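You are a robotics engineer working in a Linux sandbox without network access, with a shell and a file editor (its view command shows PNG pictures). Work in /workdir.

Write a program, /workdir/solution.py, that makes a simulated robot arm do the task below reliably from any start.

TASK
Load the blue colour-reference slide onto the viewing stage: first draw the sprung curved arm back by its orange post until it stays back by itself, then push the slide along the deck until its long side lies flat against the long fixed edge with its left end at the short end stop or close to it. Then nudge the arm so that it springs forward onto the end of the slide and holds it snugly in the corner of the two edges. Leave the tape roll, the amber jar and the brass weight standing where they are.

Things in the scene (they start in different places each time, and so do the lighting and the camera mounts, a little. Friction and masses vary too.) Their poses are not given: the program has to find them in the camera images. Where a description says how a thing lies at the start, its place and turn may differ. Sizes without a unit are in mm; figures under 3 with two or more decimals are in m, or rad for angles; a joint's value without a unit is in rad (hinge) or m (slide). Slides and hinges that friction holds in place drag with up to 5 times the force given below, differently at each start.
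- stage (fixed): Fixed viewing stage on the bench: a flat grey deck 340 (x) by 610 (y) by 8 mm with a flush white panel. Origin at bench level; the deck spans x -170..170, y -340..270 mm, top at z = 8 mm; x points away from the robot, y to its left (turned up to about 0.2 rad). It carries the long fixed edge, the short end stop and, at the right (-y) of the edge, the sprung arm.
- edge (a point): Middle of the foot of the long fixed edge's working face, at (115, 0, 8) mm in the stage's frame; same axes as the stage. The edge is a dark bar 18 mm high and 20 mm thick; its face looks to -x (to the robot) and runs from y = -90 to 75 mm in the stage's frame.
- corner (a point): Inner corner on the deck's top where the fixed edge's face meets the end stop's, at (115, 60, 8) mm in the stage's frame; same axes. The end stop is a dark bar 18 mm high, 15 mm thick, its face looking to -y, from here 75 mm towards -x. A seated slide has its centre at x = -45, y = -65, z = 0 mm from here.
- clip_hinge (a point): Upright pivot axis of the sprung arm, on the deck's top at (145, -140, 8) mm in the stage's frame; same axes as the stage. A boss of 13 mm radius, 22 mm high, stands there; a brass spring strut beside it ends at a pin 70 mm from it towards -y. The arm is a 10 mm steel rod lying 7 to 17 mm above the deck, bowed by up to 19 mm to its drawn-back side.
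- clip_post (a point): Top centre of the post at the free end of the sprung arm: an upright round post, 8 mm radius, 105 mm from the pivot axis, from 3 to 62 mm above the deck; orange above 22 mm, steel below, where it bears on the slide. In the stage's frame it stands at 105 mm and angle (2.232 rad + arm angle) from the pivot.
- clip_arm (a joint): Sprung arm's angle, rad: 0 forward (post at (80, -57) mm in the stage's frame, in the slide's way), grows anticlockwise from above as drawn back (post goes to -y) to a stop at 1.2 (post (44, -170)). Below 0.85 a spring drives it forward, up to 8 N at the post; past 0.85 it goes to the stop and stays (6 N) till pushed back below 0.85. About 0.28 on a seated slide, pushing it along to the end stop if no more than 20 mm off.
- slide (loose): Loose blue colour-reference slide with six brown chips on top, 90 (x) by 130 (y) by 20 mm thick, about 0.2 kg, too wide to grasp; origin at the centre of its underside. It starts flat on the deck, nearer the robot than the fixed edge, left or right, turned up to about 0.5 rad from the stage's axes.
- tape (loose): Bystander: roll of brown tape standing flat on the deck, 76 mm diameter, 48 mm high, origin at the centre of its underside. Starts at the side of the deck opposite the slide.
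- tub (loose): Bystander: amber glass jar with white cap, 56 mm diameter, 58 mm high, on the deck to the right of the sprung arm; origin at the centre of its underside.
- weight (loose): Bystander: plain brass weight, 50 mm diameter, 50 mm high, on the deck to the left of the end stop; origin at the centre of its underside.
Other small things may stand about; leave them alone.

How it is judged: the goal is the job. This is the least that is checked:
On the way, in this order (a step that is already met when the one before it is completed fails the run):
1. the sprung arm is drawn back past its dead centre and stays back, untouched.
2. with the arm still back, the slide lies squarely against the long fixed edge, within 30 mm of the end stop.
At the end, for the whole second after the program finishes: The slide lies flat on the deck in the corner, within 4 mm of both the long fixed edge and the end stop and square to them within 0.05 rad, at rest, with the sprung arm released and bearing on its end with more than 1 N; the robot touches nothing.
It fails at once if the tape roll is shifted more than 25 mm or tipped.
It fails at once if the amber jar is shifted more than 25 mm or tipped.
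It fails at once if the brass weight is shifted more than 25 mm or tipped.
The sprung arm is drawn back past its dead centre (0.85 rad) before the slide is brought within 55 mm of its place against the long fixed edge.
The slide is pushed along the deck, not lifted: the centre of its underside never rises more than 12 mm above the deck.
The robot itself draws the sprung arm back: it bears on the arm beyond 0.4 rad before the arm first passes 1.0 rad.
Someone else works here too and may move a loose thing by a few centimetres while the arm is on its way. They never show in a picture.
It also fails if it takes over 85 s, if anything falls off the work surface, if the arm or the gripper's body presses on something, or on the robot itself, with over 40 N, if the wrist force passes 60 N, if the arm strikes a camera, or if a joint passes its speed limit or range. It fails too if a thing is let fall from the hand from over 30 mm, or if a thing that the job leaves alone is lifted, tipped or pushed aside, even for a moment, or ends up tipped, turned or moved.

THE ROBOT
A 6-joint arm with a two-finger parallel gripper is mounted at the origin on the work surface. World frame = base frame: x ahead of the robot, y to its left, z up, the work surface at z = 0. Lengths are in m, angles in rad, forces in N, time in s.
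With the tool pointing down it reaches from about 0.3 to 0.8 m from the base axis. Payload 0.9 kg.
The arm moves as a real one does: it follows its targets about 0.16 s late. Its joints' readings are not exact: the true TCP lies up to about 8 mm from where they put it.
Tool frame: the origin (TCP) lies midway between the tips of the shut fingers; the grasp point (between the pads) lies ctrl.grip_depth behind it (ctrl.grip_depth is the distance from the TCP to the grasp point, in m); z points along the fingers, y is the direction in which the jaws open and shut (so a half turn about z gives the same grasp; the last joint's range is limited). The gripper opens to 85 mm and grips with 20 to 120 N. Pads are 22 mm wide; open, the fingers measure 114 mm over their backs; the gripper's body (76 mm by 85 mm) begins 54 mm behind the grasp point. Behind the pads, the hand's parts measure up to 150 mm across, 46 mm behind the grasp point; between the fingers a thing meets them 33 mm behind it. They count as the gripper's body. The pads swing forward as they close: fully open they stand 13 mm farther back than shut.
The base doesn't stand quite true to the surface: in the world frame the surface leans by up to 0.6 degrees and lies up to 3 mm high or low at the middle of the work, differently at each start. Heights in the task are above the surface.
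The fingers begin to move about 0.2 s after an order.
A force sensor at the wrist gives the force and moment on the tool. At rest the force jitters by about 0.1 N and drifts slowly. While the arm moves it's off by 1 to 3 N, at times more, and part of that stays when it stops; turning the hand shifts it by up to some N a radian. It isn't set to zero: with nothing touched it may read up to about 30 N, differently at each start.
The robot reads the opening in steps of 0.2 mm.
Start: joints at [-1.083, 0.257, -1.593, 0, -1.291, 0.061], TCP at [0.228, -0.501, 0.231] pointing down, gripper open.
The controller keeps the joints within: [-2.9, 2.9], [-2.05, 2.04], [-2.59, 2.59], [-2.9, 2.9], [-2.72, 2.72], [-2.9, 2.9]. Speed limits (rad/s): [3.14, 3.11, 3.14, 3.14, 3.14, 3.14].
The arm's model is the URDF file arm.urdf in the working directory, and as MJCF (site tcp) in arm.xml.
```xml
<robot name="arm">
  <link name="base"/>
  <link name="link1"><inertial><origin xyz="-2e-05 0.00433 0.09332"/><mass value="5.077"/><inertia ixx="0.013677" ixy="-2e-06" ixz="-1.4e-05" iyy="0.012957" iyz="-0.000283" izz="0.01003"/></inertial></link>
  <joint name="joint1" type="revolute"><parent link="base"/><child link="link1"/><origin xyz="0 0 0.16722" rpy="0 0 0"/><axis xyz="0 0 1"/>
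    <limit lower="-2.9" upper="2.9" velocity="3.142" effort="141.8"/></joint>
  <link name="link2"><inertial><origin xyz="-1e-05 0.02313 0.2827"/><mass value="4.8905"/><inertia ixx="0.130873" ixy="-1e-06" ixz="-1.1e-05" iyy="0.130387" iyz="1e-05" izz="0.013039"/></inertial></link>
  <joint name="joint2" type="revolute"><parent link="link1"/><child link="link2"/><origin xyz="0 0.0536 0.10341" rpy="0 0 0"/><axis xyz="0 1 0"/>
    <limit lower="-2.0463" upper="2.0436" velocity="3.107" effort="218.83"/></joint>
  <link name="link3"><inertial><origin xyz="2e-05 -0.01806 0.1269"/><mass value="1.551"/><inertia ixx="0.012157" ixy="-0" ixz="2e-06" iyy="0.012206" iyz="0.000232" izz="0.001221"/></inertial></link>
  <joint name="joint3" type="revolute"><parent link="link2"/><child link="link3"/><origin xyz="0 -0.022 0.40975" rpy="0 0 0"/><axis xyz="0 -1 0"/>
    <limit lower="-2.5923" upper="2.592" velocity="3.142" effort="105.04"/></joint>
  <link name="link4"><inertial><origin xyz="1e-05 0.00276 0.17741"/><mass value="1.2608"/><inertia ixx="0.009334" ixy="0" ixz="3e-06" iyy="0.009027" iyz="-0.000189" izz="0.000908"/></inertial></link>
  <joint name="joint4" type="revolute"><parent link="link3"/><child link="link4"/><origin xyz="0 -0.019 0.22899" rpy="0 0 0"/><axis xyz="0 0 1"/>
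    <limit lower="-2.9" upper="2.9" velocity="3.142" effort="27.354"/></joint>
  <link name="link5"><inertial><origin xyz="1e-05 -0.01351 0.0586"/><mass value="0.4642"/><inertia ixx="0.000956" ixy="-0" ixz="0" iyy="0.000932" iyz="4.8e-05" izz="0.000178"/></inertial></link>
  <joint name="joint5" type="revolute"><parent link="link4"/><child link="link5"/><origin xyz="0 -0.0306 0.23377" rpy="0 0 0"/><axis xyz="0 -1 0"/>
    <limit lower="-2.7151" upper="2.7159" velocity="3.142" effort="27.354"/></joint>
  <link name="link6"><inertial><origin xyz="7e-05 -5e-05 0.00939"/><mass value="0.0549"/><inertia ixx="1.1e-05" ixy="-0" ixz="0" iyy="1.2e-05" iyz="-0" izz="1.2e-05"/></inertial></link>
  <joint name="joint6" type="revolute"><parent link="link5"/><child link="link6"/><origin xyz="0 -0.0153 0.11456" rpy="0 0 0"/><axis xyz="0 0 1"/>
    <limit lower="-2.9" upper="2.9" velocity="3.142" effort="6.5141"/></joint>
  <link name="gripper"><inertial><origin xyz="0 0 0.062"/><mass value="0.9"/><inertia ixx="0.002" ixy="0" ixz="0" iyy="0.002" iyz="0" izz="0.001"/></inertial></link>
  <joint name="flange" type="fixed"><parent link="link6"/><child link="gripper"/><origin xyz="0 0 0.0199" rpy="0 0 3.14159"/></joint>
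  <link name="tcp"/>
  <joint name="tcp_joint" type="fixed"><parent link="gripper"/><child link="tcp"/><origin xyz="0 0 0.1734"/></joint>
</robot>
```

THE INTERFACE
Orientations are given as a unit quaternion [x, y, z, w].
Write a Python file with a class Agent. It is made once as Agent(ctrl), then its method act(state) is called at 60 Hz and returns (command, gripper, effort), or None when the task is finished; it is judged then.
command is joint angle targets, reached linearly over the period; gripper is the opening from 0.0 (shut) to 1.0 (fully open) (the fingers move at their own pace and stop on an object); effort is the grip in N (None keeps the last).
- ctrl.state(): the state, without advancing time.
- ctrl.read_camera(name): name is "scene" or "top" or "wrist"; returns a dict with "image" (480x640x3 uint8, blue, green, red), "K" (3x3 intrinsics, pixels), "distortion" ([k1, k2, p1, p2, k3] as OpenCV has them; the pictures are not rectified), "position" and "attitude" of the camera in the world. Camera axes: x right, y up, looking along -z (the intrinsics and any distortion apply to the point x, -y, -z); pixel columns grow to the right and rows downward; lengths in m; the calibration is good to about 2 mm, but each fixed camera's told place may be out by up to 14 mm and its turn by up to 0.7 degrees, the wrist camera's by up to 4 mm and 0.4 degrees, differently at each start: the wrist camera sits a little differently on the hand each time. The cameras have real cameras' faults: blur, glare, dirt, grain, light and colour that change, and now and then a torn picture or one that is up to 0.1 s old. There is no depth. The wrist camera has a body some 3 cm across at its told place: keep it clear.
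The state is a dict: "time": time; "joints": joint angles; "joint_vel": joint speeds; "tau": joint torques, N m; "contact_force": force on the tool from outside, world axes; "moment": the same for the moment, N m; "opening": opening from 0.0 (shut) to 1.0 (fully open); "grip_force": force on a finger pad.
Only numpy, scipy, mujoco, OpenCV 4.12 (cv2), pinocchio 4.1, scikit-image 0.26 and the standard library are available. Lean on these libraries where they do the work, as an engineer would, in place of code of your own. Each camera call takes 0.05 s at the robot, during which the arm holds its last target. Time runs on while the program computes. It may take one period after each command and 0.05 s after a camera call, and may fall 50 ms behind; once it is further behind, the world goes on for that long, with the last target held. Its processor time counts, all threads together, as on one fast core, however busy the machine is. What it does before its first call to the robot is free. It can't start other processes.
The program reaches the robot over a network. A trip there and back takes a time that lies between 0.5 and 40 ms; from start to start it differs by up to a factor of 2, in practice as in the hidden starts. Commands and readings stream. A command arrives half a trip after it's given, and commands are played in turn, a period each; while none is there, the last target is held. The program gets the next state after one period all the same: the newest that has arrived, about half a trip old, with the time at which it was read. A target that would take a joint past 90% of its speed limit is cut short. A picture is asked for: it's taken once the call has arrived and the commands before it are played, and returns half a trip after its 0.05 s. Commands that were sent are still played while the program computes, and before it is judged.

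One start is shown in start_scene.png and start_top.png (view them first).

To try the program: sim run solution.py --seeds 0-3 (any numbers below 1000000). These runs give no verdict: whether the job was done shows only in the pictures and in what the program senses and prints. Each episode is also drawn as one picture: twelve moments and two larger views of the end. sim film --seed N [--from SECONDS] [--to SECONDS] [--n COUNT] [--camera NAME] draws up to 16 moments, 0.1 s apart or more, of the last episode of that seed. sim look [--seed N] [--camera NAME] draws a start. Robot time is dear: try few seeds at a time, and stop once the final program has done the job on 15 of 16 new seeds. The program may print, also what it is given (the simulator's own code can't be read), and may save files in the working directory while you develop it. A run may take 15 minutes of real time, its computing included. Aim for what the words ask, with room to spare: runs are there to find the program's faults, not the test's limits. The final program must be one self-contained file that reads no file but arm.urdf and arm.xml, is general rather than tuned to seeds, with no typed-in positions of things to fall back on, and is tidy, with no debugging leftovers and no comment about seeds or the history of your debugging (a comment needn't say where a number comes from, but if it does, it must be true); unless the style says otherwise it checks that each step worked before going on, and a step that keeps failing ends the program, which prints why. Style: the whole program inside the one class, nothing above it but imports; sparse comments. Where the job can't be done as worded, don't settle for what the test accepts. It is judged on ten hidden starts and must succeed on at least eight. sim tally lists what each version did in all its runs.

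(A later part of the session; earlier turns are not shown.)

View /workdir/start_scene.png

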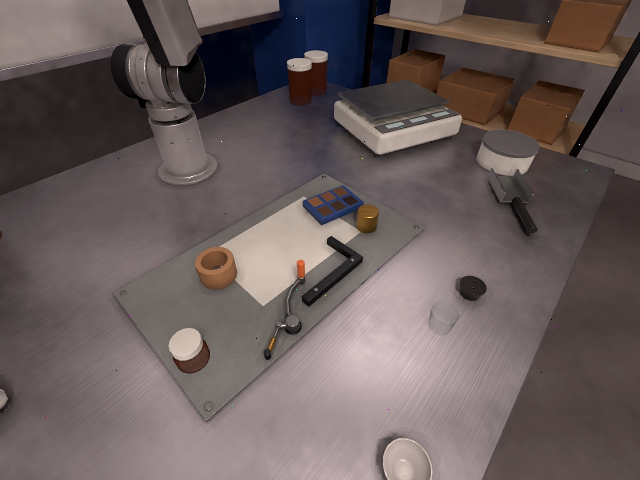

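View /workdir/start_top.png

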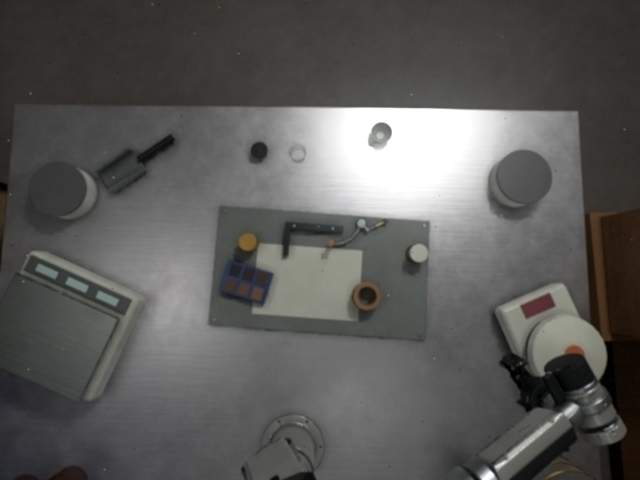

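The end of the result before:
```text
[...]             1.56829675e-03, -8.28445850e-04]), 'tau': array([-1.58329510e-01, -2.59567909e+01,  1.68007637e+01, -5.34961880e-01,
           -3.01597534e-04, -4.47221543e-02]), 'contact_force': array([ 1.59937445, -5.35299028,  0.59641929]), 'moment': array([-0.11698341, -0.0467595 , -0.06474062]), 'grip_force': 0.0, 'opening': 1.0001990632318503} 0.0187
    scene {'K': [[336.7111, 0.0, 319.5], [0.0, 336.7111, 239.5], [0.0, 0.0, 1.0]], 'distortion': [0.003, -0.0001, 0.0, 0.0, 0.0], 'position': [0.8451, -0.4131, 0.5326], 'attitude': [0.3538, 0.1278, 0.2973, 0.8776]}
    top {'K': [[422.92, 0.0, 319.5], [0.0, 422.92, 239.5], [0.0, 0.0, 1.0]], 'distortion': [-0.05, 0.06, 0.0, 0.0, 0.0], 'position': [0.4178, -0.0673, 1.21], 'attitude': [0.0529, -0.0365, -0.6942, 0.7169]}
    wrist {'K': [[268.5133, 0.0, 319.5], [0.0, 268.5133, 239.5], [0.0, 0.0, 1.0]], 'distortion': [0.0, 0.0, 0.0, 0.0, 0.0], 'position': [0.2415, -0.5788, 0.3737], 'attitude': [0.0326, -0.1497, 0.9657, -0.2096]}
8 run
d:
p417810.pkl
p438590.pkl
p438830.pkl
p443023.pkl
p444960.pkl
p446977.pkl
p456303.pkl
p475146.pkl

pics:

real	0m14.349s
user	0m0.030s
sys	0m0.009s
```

```bash
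cd /workdir; cat > util.py <<'E'
import numpy as np, cv2, pickle, glob, os
from scipy.spatial.transform import Rotation as R
def proj(c,P):
    q=(P-np.array(c['position']))@R.from_quat(c['attitude']).as_matrix()*[1,-1,-1]
    x=q[...,:2]/q[...,2:]; r=(x**2).sum(-1,keepdims=True); k=c['distortion']; K=np.array(c['K'])
    x=x*(1+k[0]*r+k[1]*r*r+k[4]*r**3)
    return x*[K[0,0],K[1,1]]+K[:2,2]
def ortho(c,z,x0=.2,x1=.8,y0=-.42,y1=.38,s=.00125):
    X,Y=np.meshgrid(np.arange(x1,x0,-s),np.arange(y1,y0,-s),indexing='ij')
    u=proj(c,np.dstack([X,Y,X*0+z])).astype('f')
    return cv2.remap(c['image'],u[...,0],u[...,1],cv2.INTER_CUBIC)
def grid(L,n):
    L=list(L)
    while len(L)%n: L.append(L[0]*0)
    return np.vstack([np.hstack(L[i:i+n]) for i in range(0,len(L),n)])
E
python -c "
from util import *
D=[pickle.load(open(f,'rb')) for f in sorted(glob.glob('d/p*.pkl'),key=os.path.getmtime)]
cv2.imwrite('a.png',grid([ortho(d['top'],.028) for d in D]+[D[0]['wrist']['image']] if 0 else [cv2.resize(ortho(d['top'],.028),(640,480)) for d in D]+[D[0]['wrist']['image']],3))
cv2.imwrite('b.png',grid([d['scene']['image'] for d in D]+[D[1]['wrist']['image']],3))
"
```

View /workdir/a.png

View /workdir/b.png

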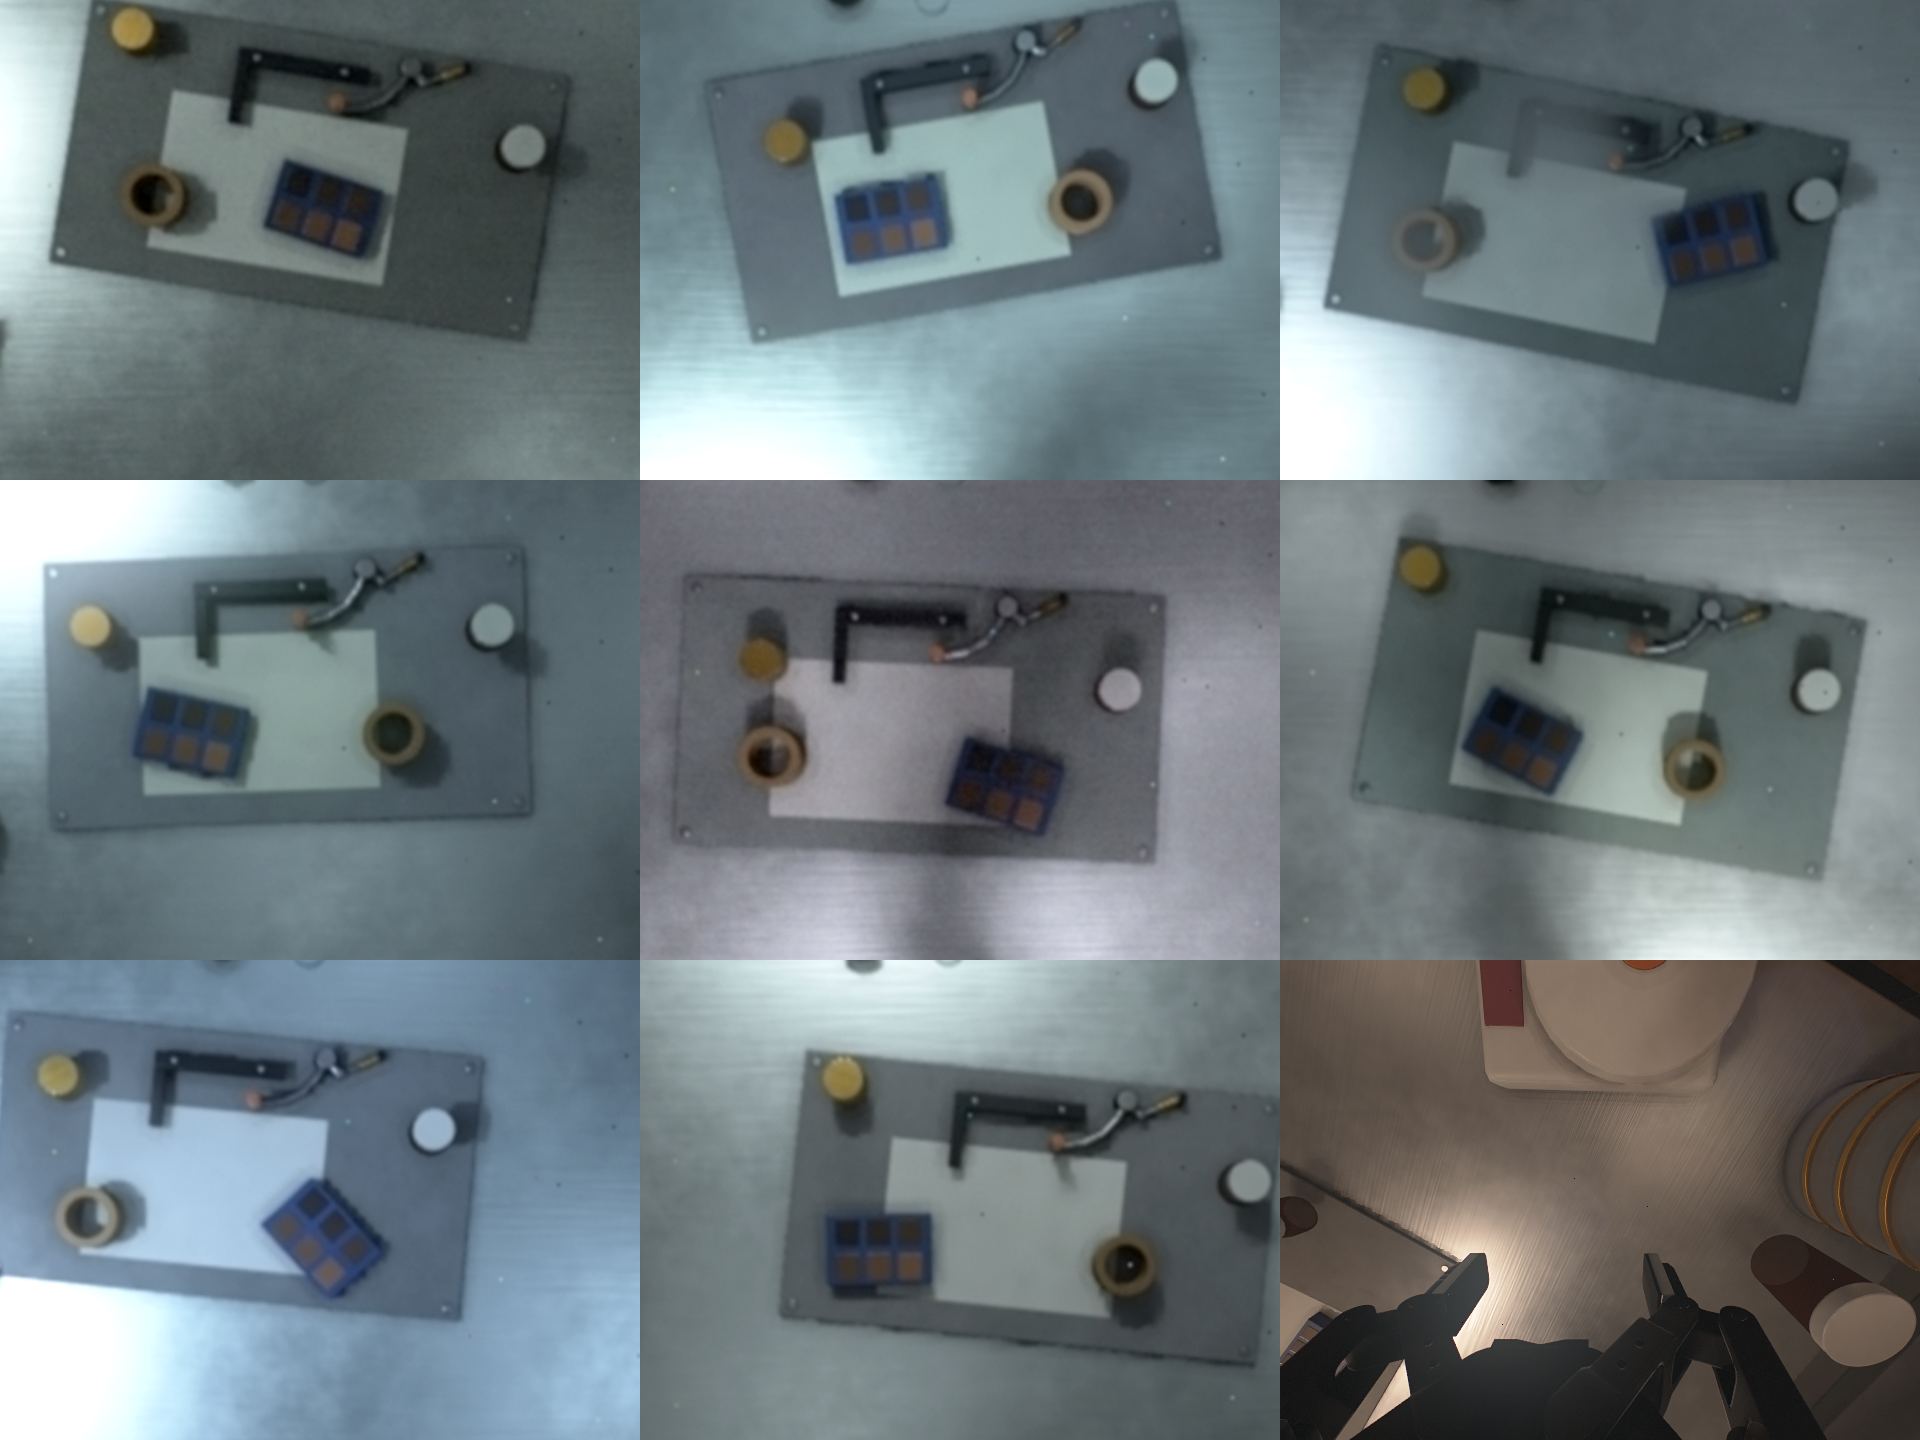

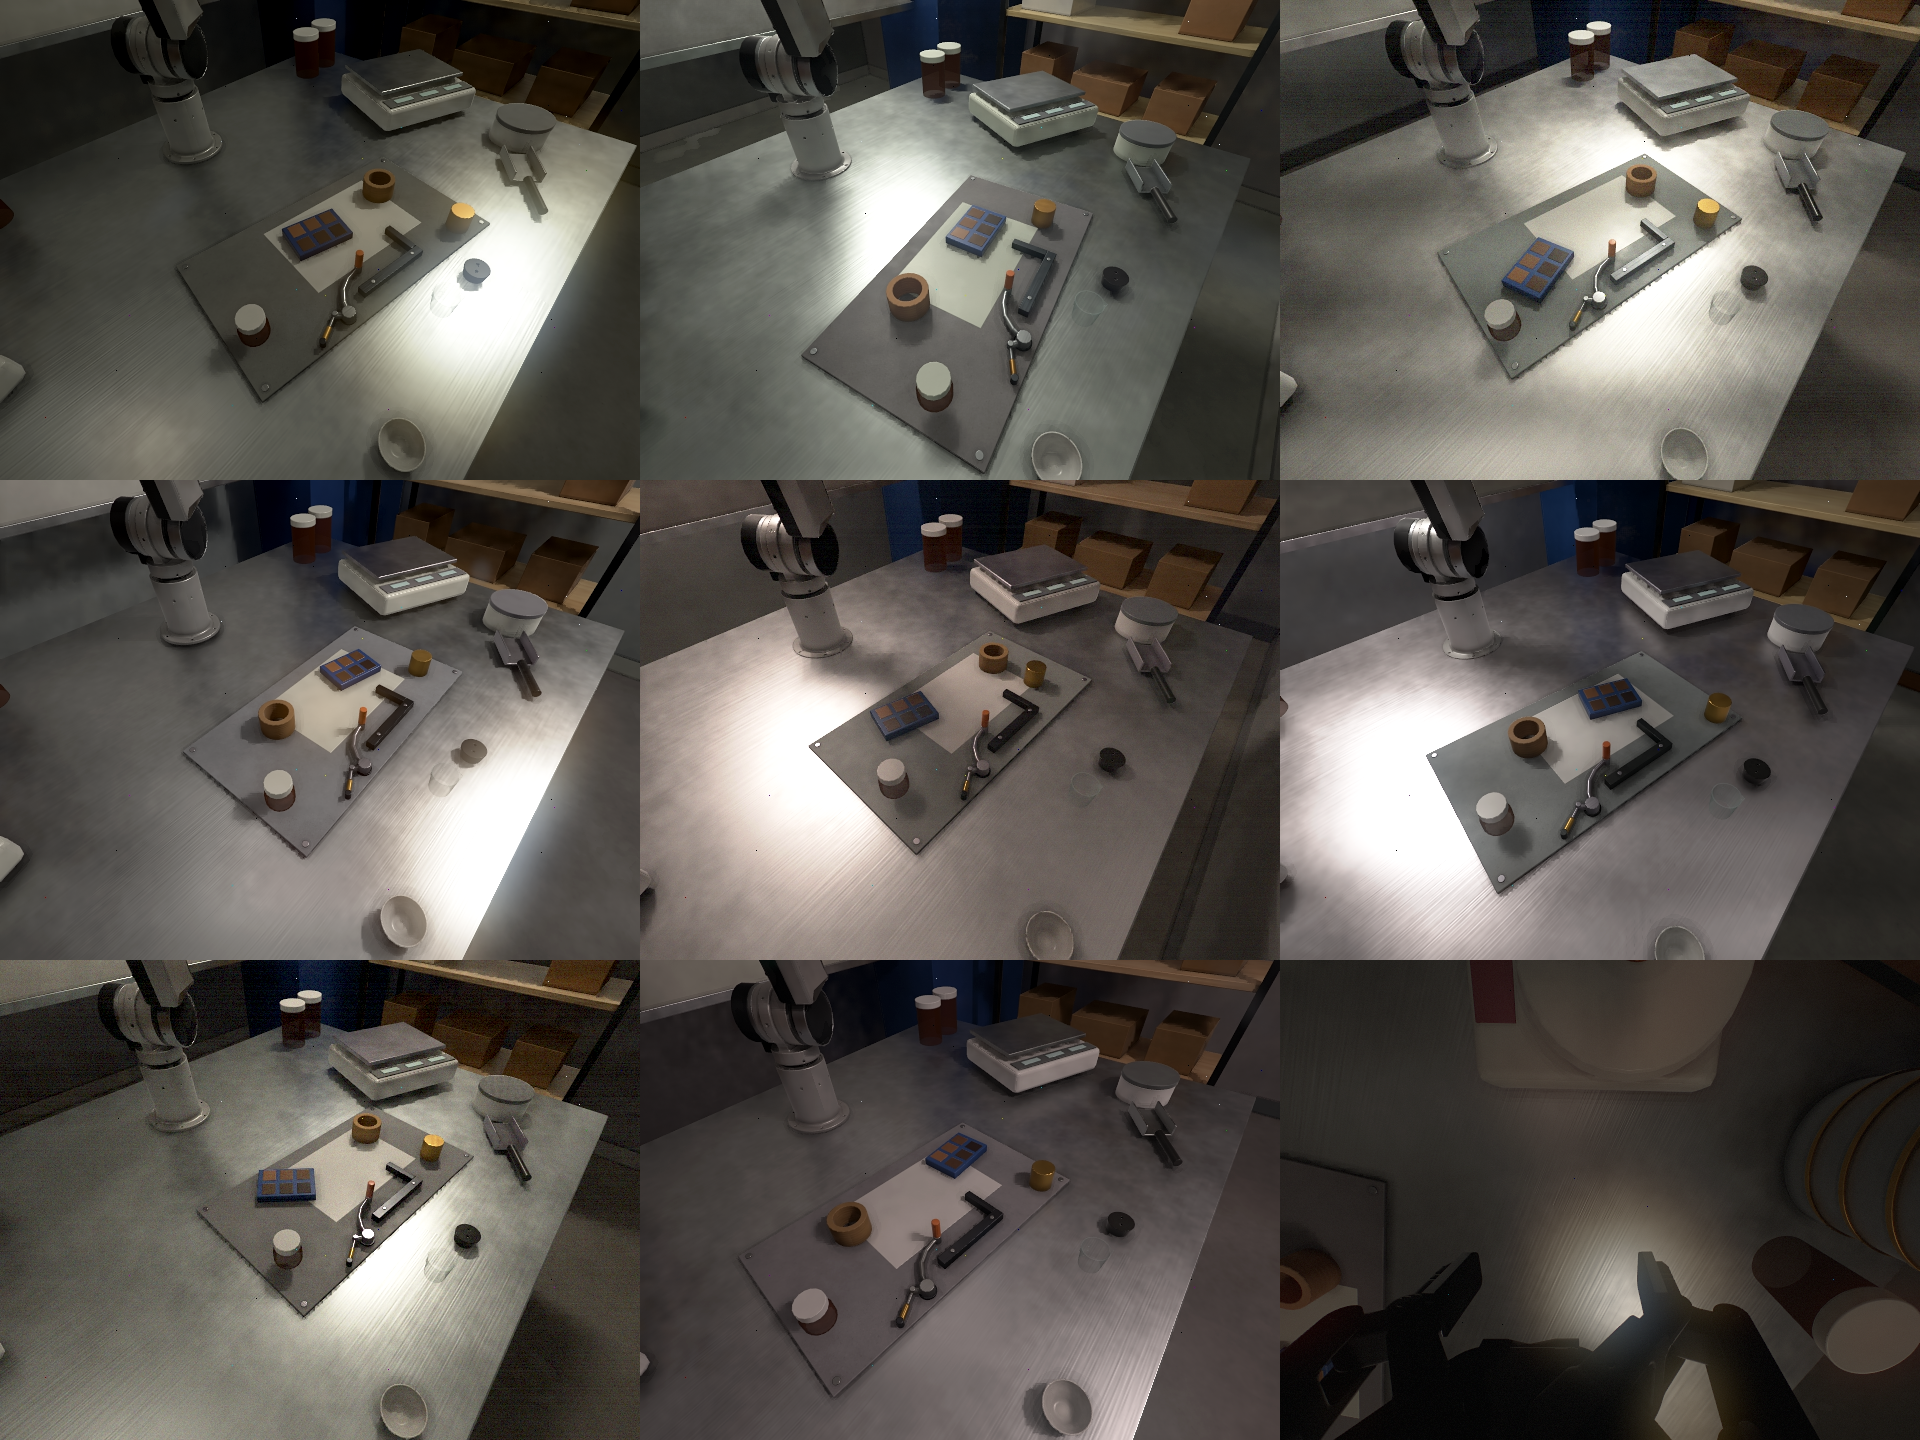

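```bash
cd /workdir; cat > probe2.py <<'E'
import numpy as np, pickle, mujoco
from scipy.spatial.transform import Rotation as R
class Agent:
    def __init__(s, c):
        s.c=c; s.m=mujoco.MjModel.from_xml_path('arm.xml'); s.d=mujoco.MjData(s.m); s.g=s.run(); s.q=None
    def fk(s,q):
        s.d.qpos[:]=q; mujoco.mj_kinematics(s.m,s.d); mujoco.mj_comPos(s.m,s.d)
        return s.d.site_xpos[0].copy(), s.d.site_xmat[0].reshape(3,3).copy()
    def ik(s,p,Rm,q):
        q=q.copy(); J=np.zeros((6,6))
        for i in range(100):
            a,b=s.fk(q); e=np.r_[p-a,R.from_matrix(Rm@b.T).as_rotvec()]
            mujoco.mj_jacSite(s.m,s.d,J[:3],J[3:],0); q+=np.clip(np.linalg.solve(J,e),-.1,.1)
        return q
    def run(s):
        p0,R0=s.fk(s.q); w=s.c.read_camera('wrist'); print(R0.round(3), R0.T@(w['position']-p0))
        out=[s.c.read_camera('top'),s.c.read_camera('scene')]
        for p,yaw in [((.47,-.03,.24),0),((.35,-.03,.09),0),((.54,-.08,.1),1.0),((.42,.2,.09),-1.57)]:
            q1=s.ik(np.array(p),R.from_euler('z',yaw+1.144).as_matrix()@R0,s.q); q0=s.q
            for t in np.linspace(0,1,130):
                s.q=q0+(q1-q0)*t**3*(10-15*t+6*t*t); yield
            for i in range(40):
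                if i%8==0: print(i,((s.fk(s.st['joints'])[0]-p)*1e3).round(1),s.st['contact_force'].round(1),end='|')
                yield
            print(s.q.round(2))
            out.append(s.c.read_camera('wrist'))
        out+=[s.c.read_camera('top'),s.c.read_camera('scene')]
        pickle.dump(out,open('d/q%d.pkl'%int(abs(out[0]['position'][0])*1e6),'wb'))
    def act(s, st):
        s.st=st
        if s.q is None: s.q=st['joints'].copy()
        try: next(s.g)
        except StopIteration: return None
        return s.q,.6,20
E
time sim run probe2.py --seeds 0-3; python -c "
from util import *
D=[pickle.load(open(f,'rb')) for f in sorted(glob.glob('d/q*.pkl'),key=os.path.getmtime)]
cv2.imwrite('a.png',grid([c['image'] for d in D for c in d[2:5]],3))"
```

View /workdir/a.png

```text
seed 0: ran (13.12 s)
  peaks (forces smoothed over 0.04 s; joint_speed as a share of its limit): {'wrist_N': 0.66, 'joint_speed': 0.83}
  printed:
    [[ 0.414 -0.91  -0.   ]
     [-0.91  -0.414  0.001]
     [-0.001  0.    -1.   ]] [ 0.0769835   0.01977396 -0.1429848 ]
    0 [ 0.2 -2.8  0.2] [ 2.3  6.  -9.5]|8 [-0.  -0.8  0. ] [ 2.3  5.5 -9.8]|16 [-0.  -0.6 -0. ] [ 2.2  5.4 -9.8]|24 [-0.  -0.4 -0. ] [  2.2   5.5 -10. ]|32 [-0.  -0.2 -0. ] [ 2.2  5.5 -9.6]|[ 0.01  0.06 -1.79  0.   -1.28  0.01]
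    0 [1.  0.  0.9] [ 2.3  5.2 -9.5]|8 [0.3 0.  0.2] [ 2.4  5.7 -9.3]|16 [0.2 0.  0.1] [ 2.3  5.5 -9.6]|24 [0.1 0.  0. ] [ 2.2  5.6 -9.4]|32 [0. 0. 0.] [ 2.3  5.4 -9.7]|[ 0.01 -0.04 -2.27  0.   -0.92  0.01]
    0 [-1.   1.7  0.2] [ 2.4  5.  -9.3]|8 [-0.2  0.7  0.1] [ 2.2  4.9 -9.3]|16 [-0.   0.3  0.2] [ 2.   4.6 -9.6]|24 [0.  0.1 0.1] [ 2.2  4.9 -9.6]|32 [0. 0. 0.] [ 2.1  4.7 -9.7]|[-0.09  0.38 -1.75 -0.   -1.02 -1.08]
    0 [ 2.8 -2.9 -0.5] [ 3.1  5.8 -9.8]|8 [ 1.5 -1.6 -0.6] [ 3.1  5.4 -9.6]|16 [ 0.9 -1.1 -0.2] [ 3.1  5.3 -9.6]|24 [ 0.4 -0.5 -0. ] [ 3.2  5.5 -9.5]|32 [ 0.2 -0.3  0. ] [ 3.2  5.5 -9.7]|[ 0.52  0.22 -1.98  0.   -0.94  2.08]
seed 1: ran (13.11 s)
  peaks (forces smoothed over 0.04 s; joint_speed as a share of its limit): {'wrist_N': 0.66, 'joint_speed': 0.83}
  printed:
    [[ 0.414 -0.91  -0.   ]
     [-0.91  -0.414  0.001]
     [-0.001  0.    -1.   ]] [ 0.07698495  0.01977709 -0.14299185]
    0 [ 0.2 -2.8 -0. ] [ 1.2 -4.6 -2.3]|8 [-0.  -0.8 -0.1] [ 1.  -4.8 -2.5]|16 [-0.  -0.6 -0.1] [ 1.1 -4.7 -2.6]|24 [-0.  -0.4 -0.1] [ 1.  -5.1 -2.7]|32 [-0.  -0.2 -0. ] [ 1.  -4.7 -2.8]|[ 0.01  0.06 -1.79 -0.   -1.28  0.01]
    0 [1.  0.  0.9] [ 1.2 -4.8 -2.5]|8 [0.3 0.  0.2] [ 1.1 -4.8 -2.5]|16 [0.2 0.  0.1] [ 1.  -4.8 -2.4]|24 [0.1 0.  0. ] [ 1.1 -4.8 -2.3]|32 [0. 0. 0.] [ 1.  -4.8 -2.4]|[ 0.01 -0.04 -2.27  0.   -0.92  0.01]
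    0 [-1.   1.6  0.2] [ 0.5 -4.5 -2.2]|8 [-0.2  0.6  0.1] [ 0.8 -4.3 -2.7]|16 [-0.   0.3  0.2] [ 0.5 -4.5 -2.2]|24 [0.  0.1 0.1] [ 0.9 -4.4 -2.4]|32 [0.  0.  0.1] [ 0.5 -4.4 -2.4]|[-0.09  0.38 -1.75 -0.   -1.02 -1.08]
    0 [ 2.8 -2.9 -0.5] [ 0.8 -5.6 -2.1]|8 [ 1.5 -1.6 -0.6] [ 0.8 -5.6 -2.4]|16 [ 0.9 -1.1 -0.2] [ 0.9 -5.6 -2.3]|24 [ 0.4 -0.5 -0. ] [ 0.9 -5.6 -2.4]|32 [ 0.2 -0.3  0. ] [ 0.9 -5.7 -2.3]|[ 0.52  0.22 -1.98  0.   -0.94  2.08]
seed 2: ran (13.16 s)
  peaks (forces smoothed over 0.04 s; joint_speed as a share of its limit): {'wrist_N': 0.66, 'joint_speed': 0.83}
  printed:
    [[ 0.414 -0.91  -0.   ]
     [-0.91  -0.414  0.001]
     [-0.001  0.    -1.   ]] [ 0.07698577  0.01978536 -0.14299114]
    0 [ 0.2 -3.1  0.3] [-0.2 -1.4 -8.3]|8 [-0.  -0.8  0. ] [-0.2 -2.  -8.5]|16 [-0.  -0.6 -0. ] [-0.2 -2.2 -8.3]|24 [-0.  -0.4 -0. ] [-0.1 -2.  -8.5]|32 [-0.  -0.2 -0. ] [-0.4 -2.1 -8.2]|[ 0.01  0.06 -1.79  0.   -1.28  0.01]
    0 [1. 0. 1.] [-0.4 -2.  -8.5]|8 [0.3 0.  0.3] [-0.2 -2.  -8.3]|16 [0.2 0.  0.1] [-0.2 -1.8 -8.2]|24 [0.1 0.  0. ] [-0.3 -2.  -8.2]|32 [0. 0. 0.] [-0.2 -1.8 -8.1]|[ 0.01 -0.04 -2.27  0.   -0.92  0.01]
    0 [-1.1  1.7  0.2] [-0.1 -1.7 -7.7]|8 [-0.2  0.7  0.1] [-0.4 -1.8 -8.4]|16 [-0.   0.3  0.2] [-0.3 -1.9 -8.4]|24 [0.  0.1 0.1] [-0.2 -1.8 -8.4]|32 [0.  0.1 0.1] [-0.4 -1.9 -8.3]|[-0.09  0.38 -1.75 -0.   -1.02 -1.08]
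    0 [ 2.9 -3.  -0.5] [-0.6 -2.1 -8.1]|8 [ 1.5 -1.7 -0.6] [-0.3 -2.1 -8.5]|16 [ 0.9 -1.1 -0.2] [-0.5 -2.  -8. ]|24 [ 0.5 -0.6 -0. ] [ 0.  -2.2 -8.2]|32 [ 0.2 -0.3  0. ] [-0.2 -2.2 -8.1]|[ 0.52  0.22 -1.98  0.   -0.94  2.08]
seed 3: ran (13.12 s)
  peaks (forces smoothed over 0.04 s; joint_speed as a share of its limit): {'wrist_N': 0.68, 'joint_speed': 0.83}
  printed:
    [[ 0.414 -0.91  -0.   ]
     [-0.91  -0.414  0.001]
     [-0.001 -0.    -1.   ]] [ 0.07698433  0.01977923 -0.14299212]
    0 [ 0.6 -2.8  0.7] [2.8 0.3 0.1]|8 [ 0.2 -0.8  0.2] [ 2.4 -0.2  0.1]|16 [ 0.1 -0.6  0.1] [ 2.5 -0.2 -0.2]|24 [ 0.  -0.4  0. ] [ 2.6  0.1 -0. ]|32 [-0.  -0.2  0. ] [ 2.6 -0.2 -0. ]|[ 0.01  0.06 -1.79  0.   -1.28  0.01]
    0 [1.  0.  0.9] [ 2.2 -0.2 -0.1]|8 [0.3 0.  0.2] [ 2.8  0.1 -0. ]|16 [0.2 0.  0.1] [ 2.5 -0.1  0.1]|24 [0.1 0.  0. ] [ 2.6  0.  -0.1]|32 [0. 0. 0.] [2.7 0.1 0.1]|[ 0.01 -0.04 -2.27  0.   -0.92  0.01]
    0 [-1.   1.7  0.2] [ 2.6 -0.2  0. ]|8 [-0.2  0.7  0.1] [ 2.3 -0.1 -0. ]|16 [-0.   0.3  0.2] [ 2.3 -0.4  0. ]|24 [0.  0.1 0.1] [ 2.2 -0.3 -0.1]|32 [0. 0. 0.] [ 2.3  0.  -0.4]|[-0.09  0.38 -1.75 -0.   -1.02 -1.08]
    0 [ 2.8 -2.9 -0.5] [ 2.9 -0.2 -0. ]|8 [ 1.5 -1.6 -0.6] [ 2.8  0.1 -0.2]|16 [ 0.9 -1.1 -0.2] [ 2.7 -0.2 -0. ]|24 [ 0.4 -0.5 -0. ] [ 2.6 -0.3  0. ]|32 [ 0.2 -0.3  0. ] [ 2.7 -0.1 -0.1]|[ 0.52  0.22 -1.98  0.   -0.94  2.08]
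seed 0 drawn, picture: /workdir/pics/film_12_0.png
seed 1 drawn, picture: /workdir/pics/film_12_1.png
seed 2 drawn, picture: /workdir/pics/film_12_2.png
seed 3 drawn, picture: /workdir/pics/film_12_3.png
4 run

real	0m22.508s
user	0m0.039s
sys	0m0.004s
```

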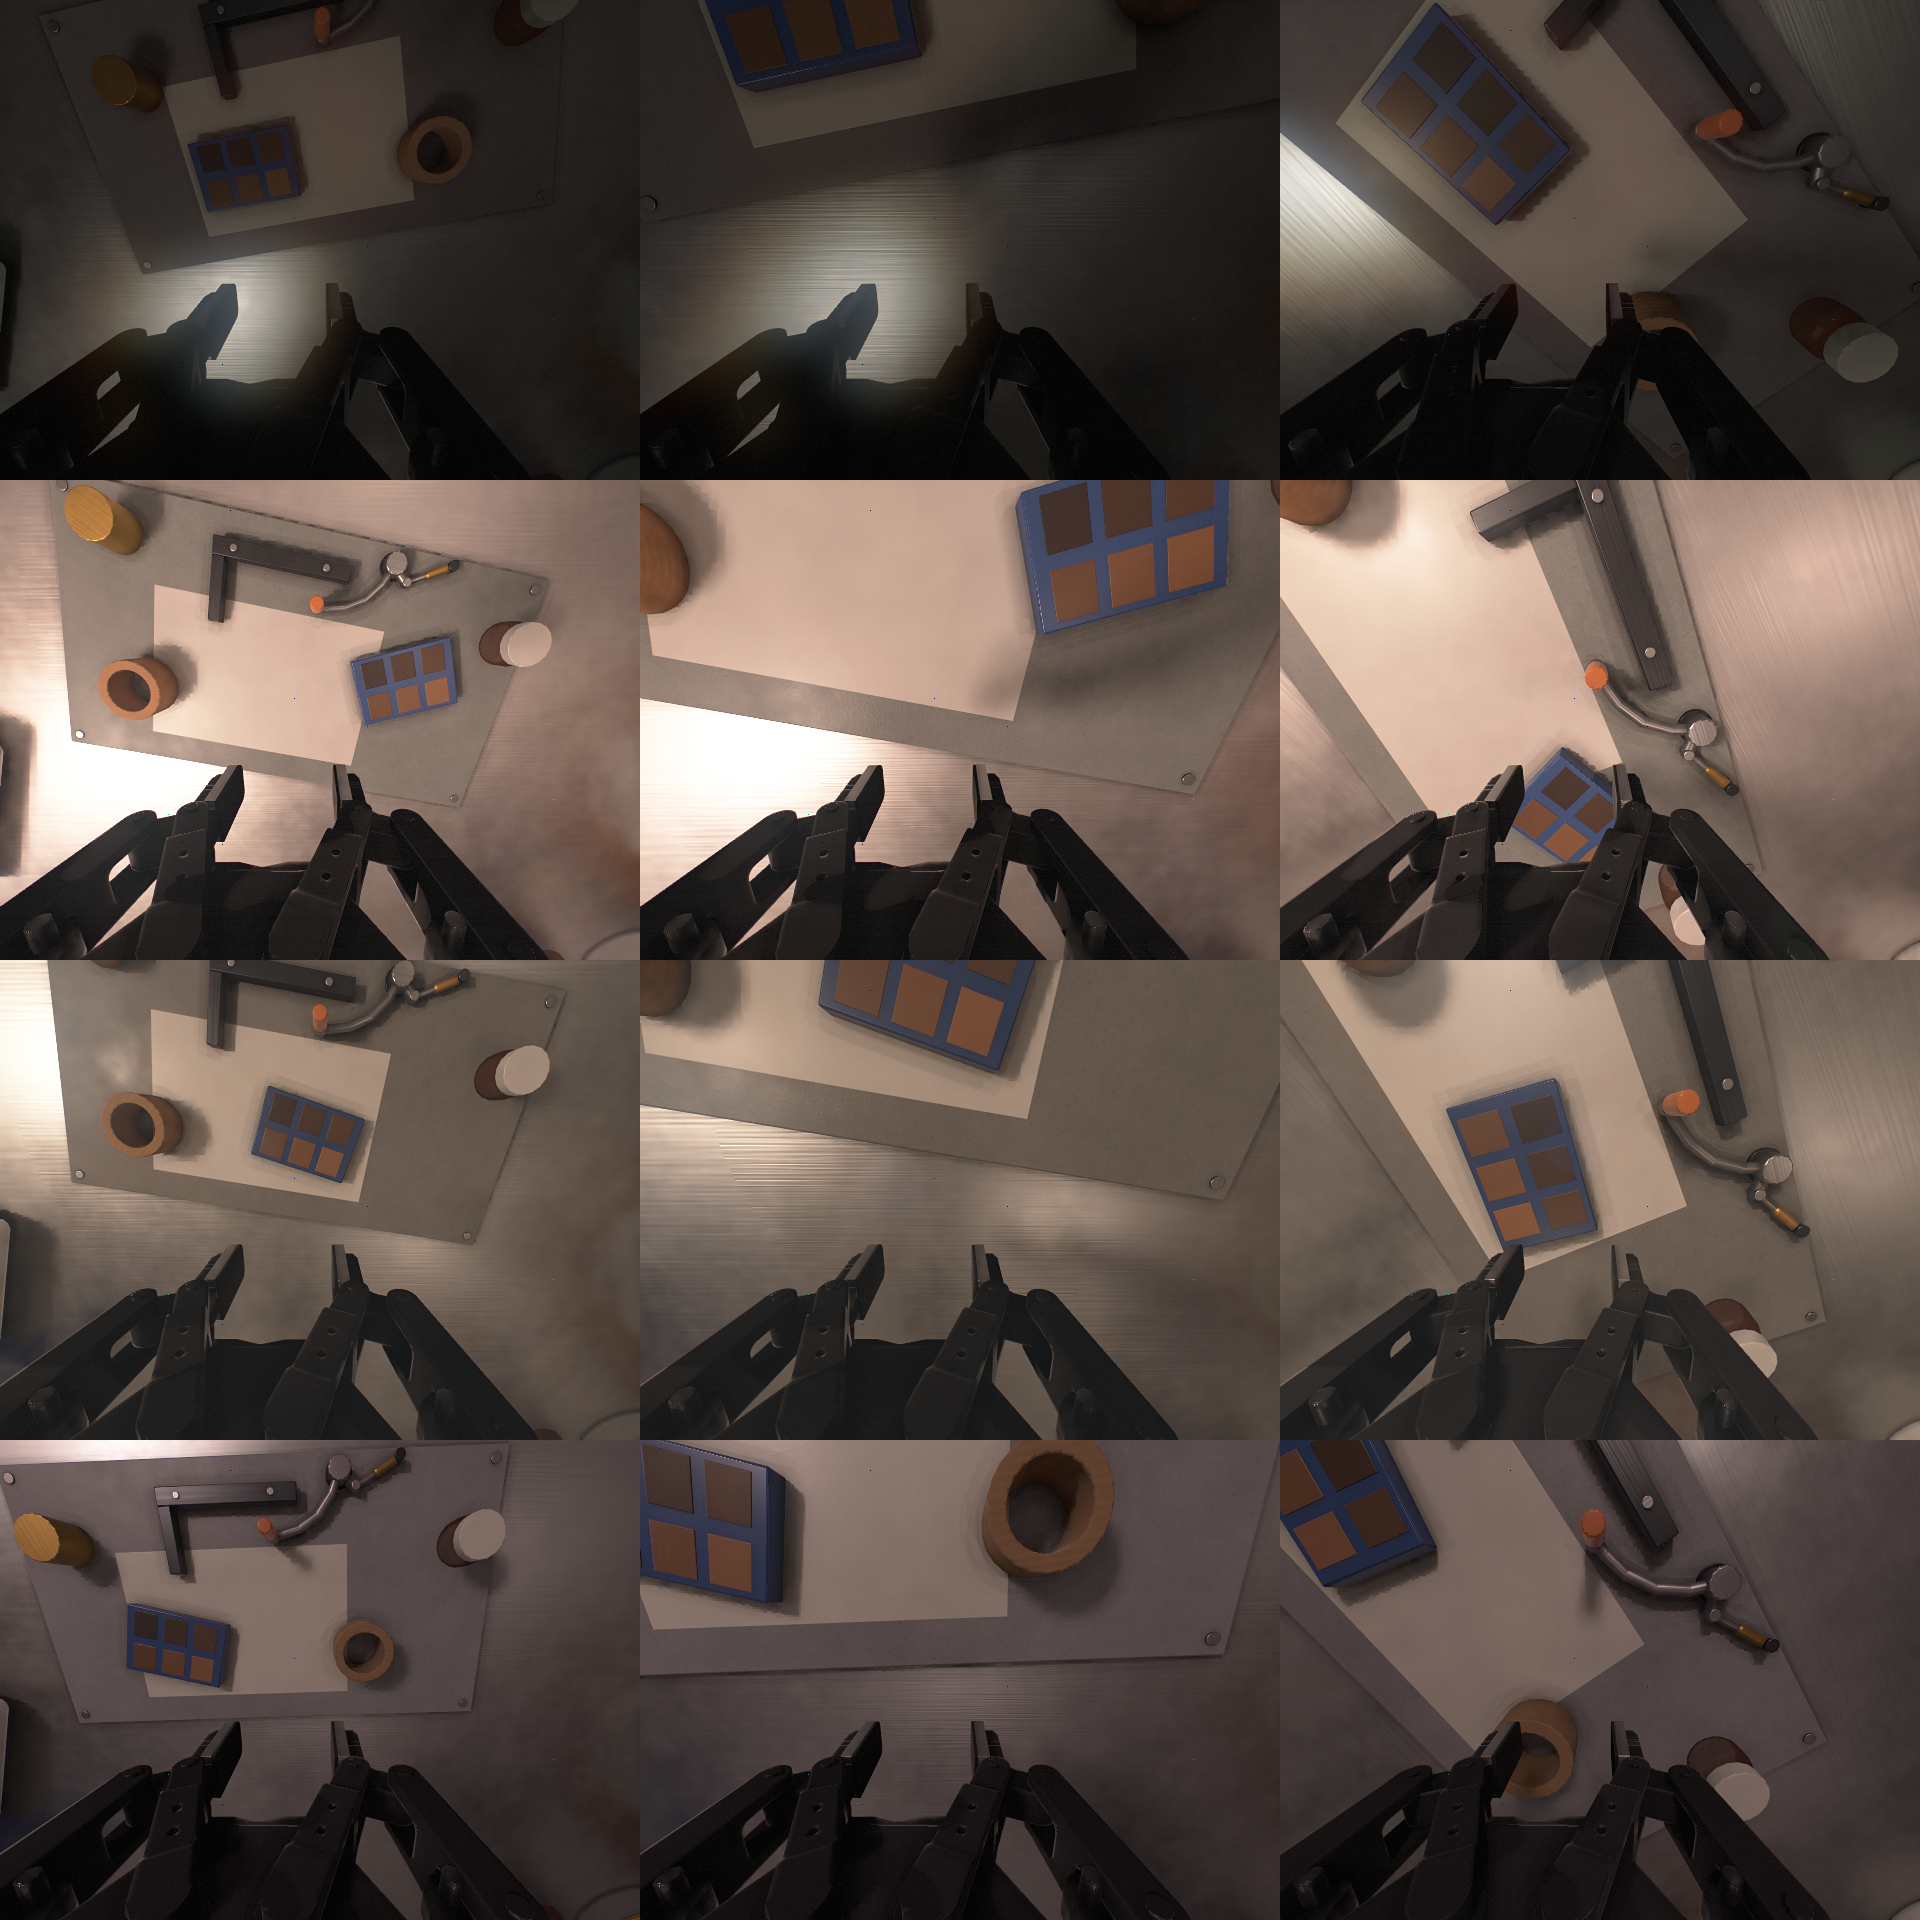

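```bash
cd /workdir; cat > meas.py <<'E'
from util import *
D=[pickle.load(open(f,'rb')) for f in sorted(glob.glob('d/q*.pkl'),key=os.path.getmtime)]
out=[]
for d,pts in [(D[1],[((-170,270,0),(72,261)),((-170,-340,0),(459,326.5)),((170,-340,0),(549,98)),((80.5,-57.1,62),(316.5,124)),((135,75,18),(213,55)),((135,-90,18),(354,82))]),
 (D[3],[((-170,270,0),(79,282)),((-170,-340,0),(472,277)),((170,-340,0),(510,2)),((80.5,-57.1,62),(264.5,85)),((135,75,18),(154,47)),((135,-90,18),(296,42))])]:
    c=dict(d[2]); P=np.array([p for p,_ in pts],float)/1e3; U=np.array([u for _,u in pts],float)
    ok,r,t=cv2.solvePnP(P,U,np.array(c['K']),None,flags=cv2.SOLVEPNP_SQPNP)
    Rm=cv2.Rodrigues(r)[0]; c['position']=(-Rm.T@t).ravel(); c['attitude']=R.from_matrix(Rm.T*[1,-1,-1]).as_quat()
    print(c['position'],d[2]['position'],(proj(c,P)-U).round(1).tolist())
    for z in (0,.02):
        o=ortho(c,z,-.18,.18,-.28,.2,.0005); o=cv2.convertScaleAbs(o,alpha=150/o.mean())
        for k in range(0,960,100): cv2.line(o,(k,0),(k,720),(0,255,0)); cv2.putText(o,str(200-k//2),(k,12),0,.4,(0,0,255))
        for k in range(60,720,100): cv2.line(o,(0,k),(960,k),(0,255,0)); cv2.putText(o,str(180-k//2),(0,k),0,.4,(0,0,255))
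        out.append(o[:720,:960])
cv2.imwrite('a.png',grid(out,2))
c=D[2][4]; cv2.imwrite('b.png',ortho(c,.028,.42,.66,-.14,.1,.00025))
E
python meas.py
```

View /workdir/a.png

```text
[ 0.04567486 -0.0660101   0.37676859] [ 0.54713786 -0.0498675   0.38289232] [[0.1, 0.2], [0.3, -0.5], [0.5, 0.7], [0.2, -1.4], [-0.0, -1.2], [-1.3, 2.0]]
[ 0.00200755 -0.12218542  0.37825504] [ 0.54714397 -0.04987542  0.38290702] [[-0.3, -0.0], [0.6, -1.4], [1.5, 1.7], [-2.1, 0.2], [0.7, 0.4], [-0.7, -0.5]]
```

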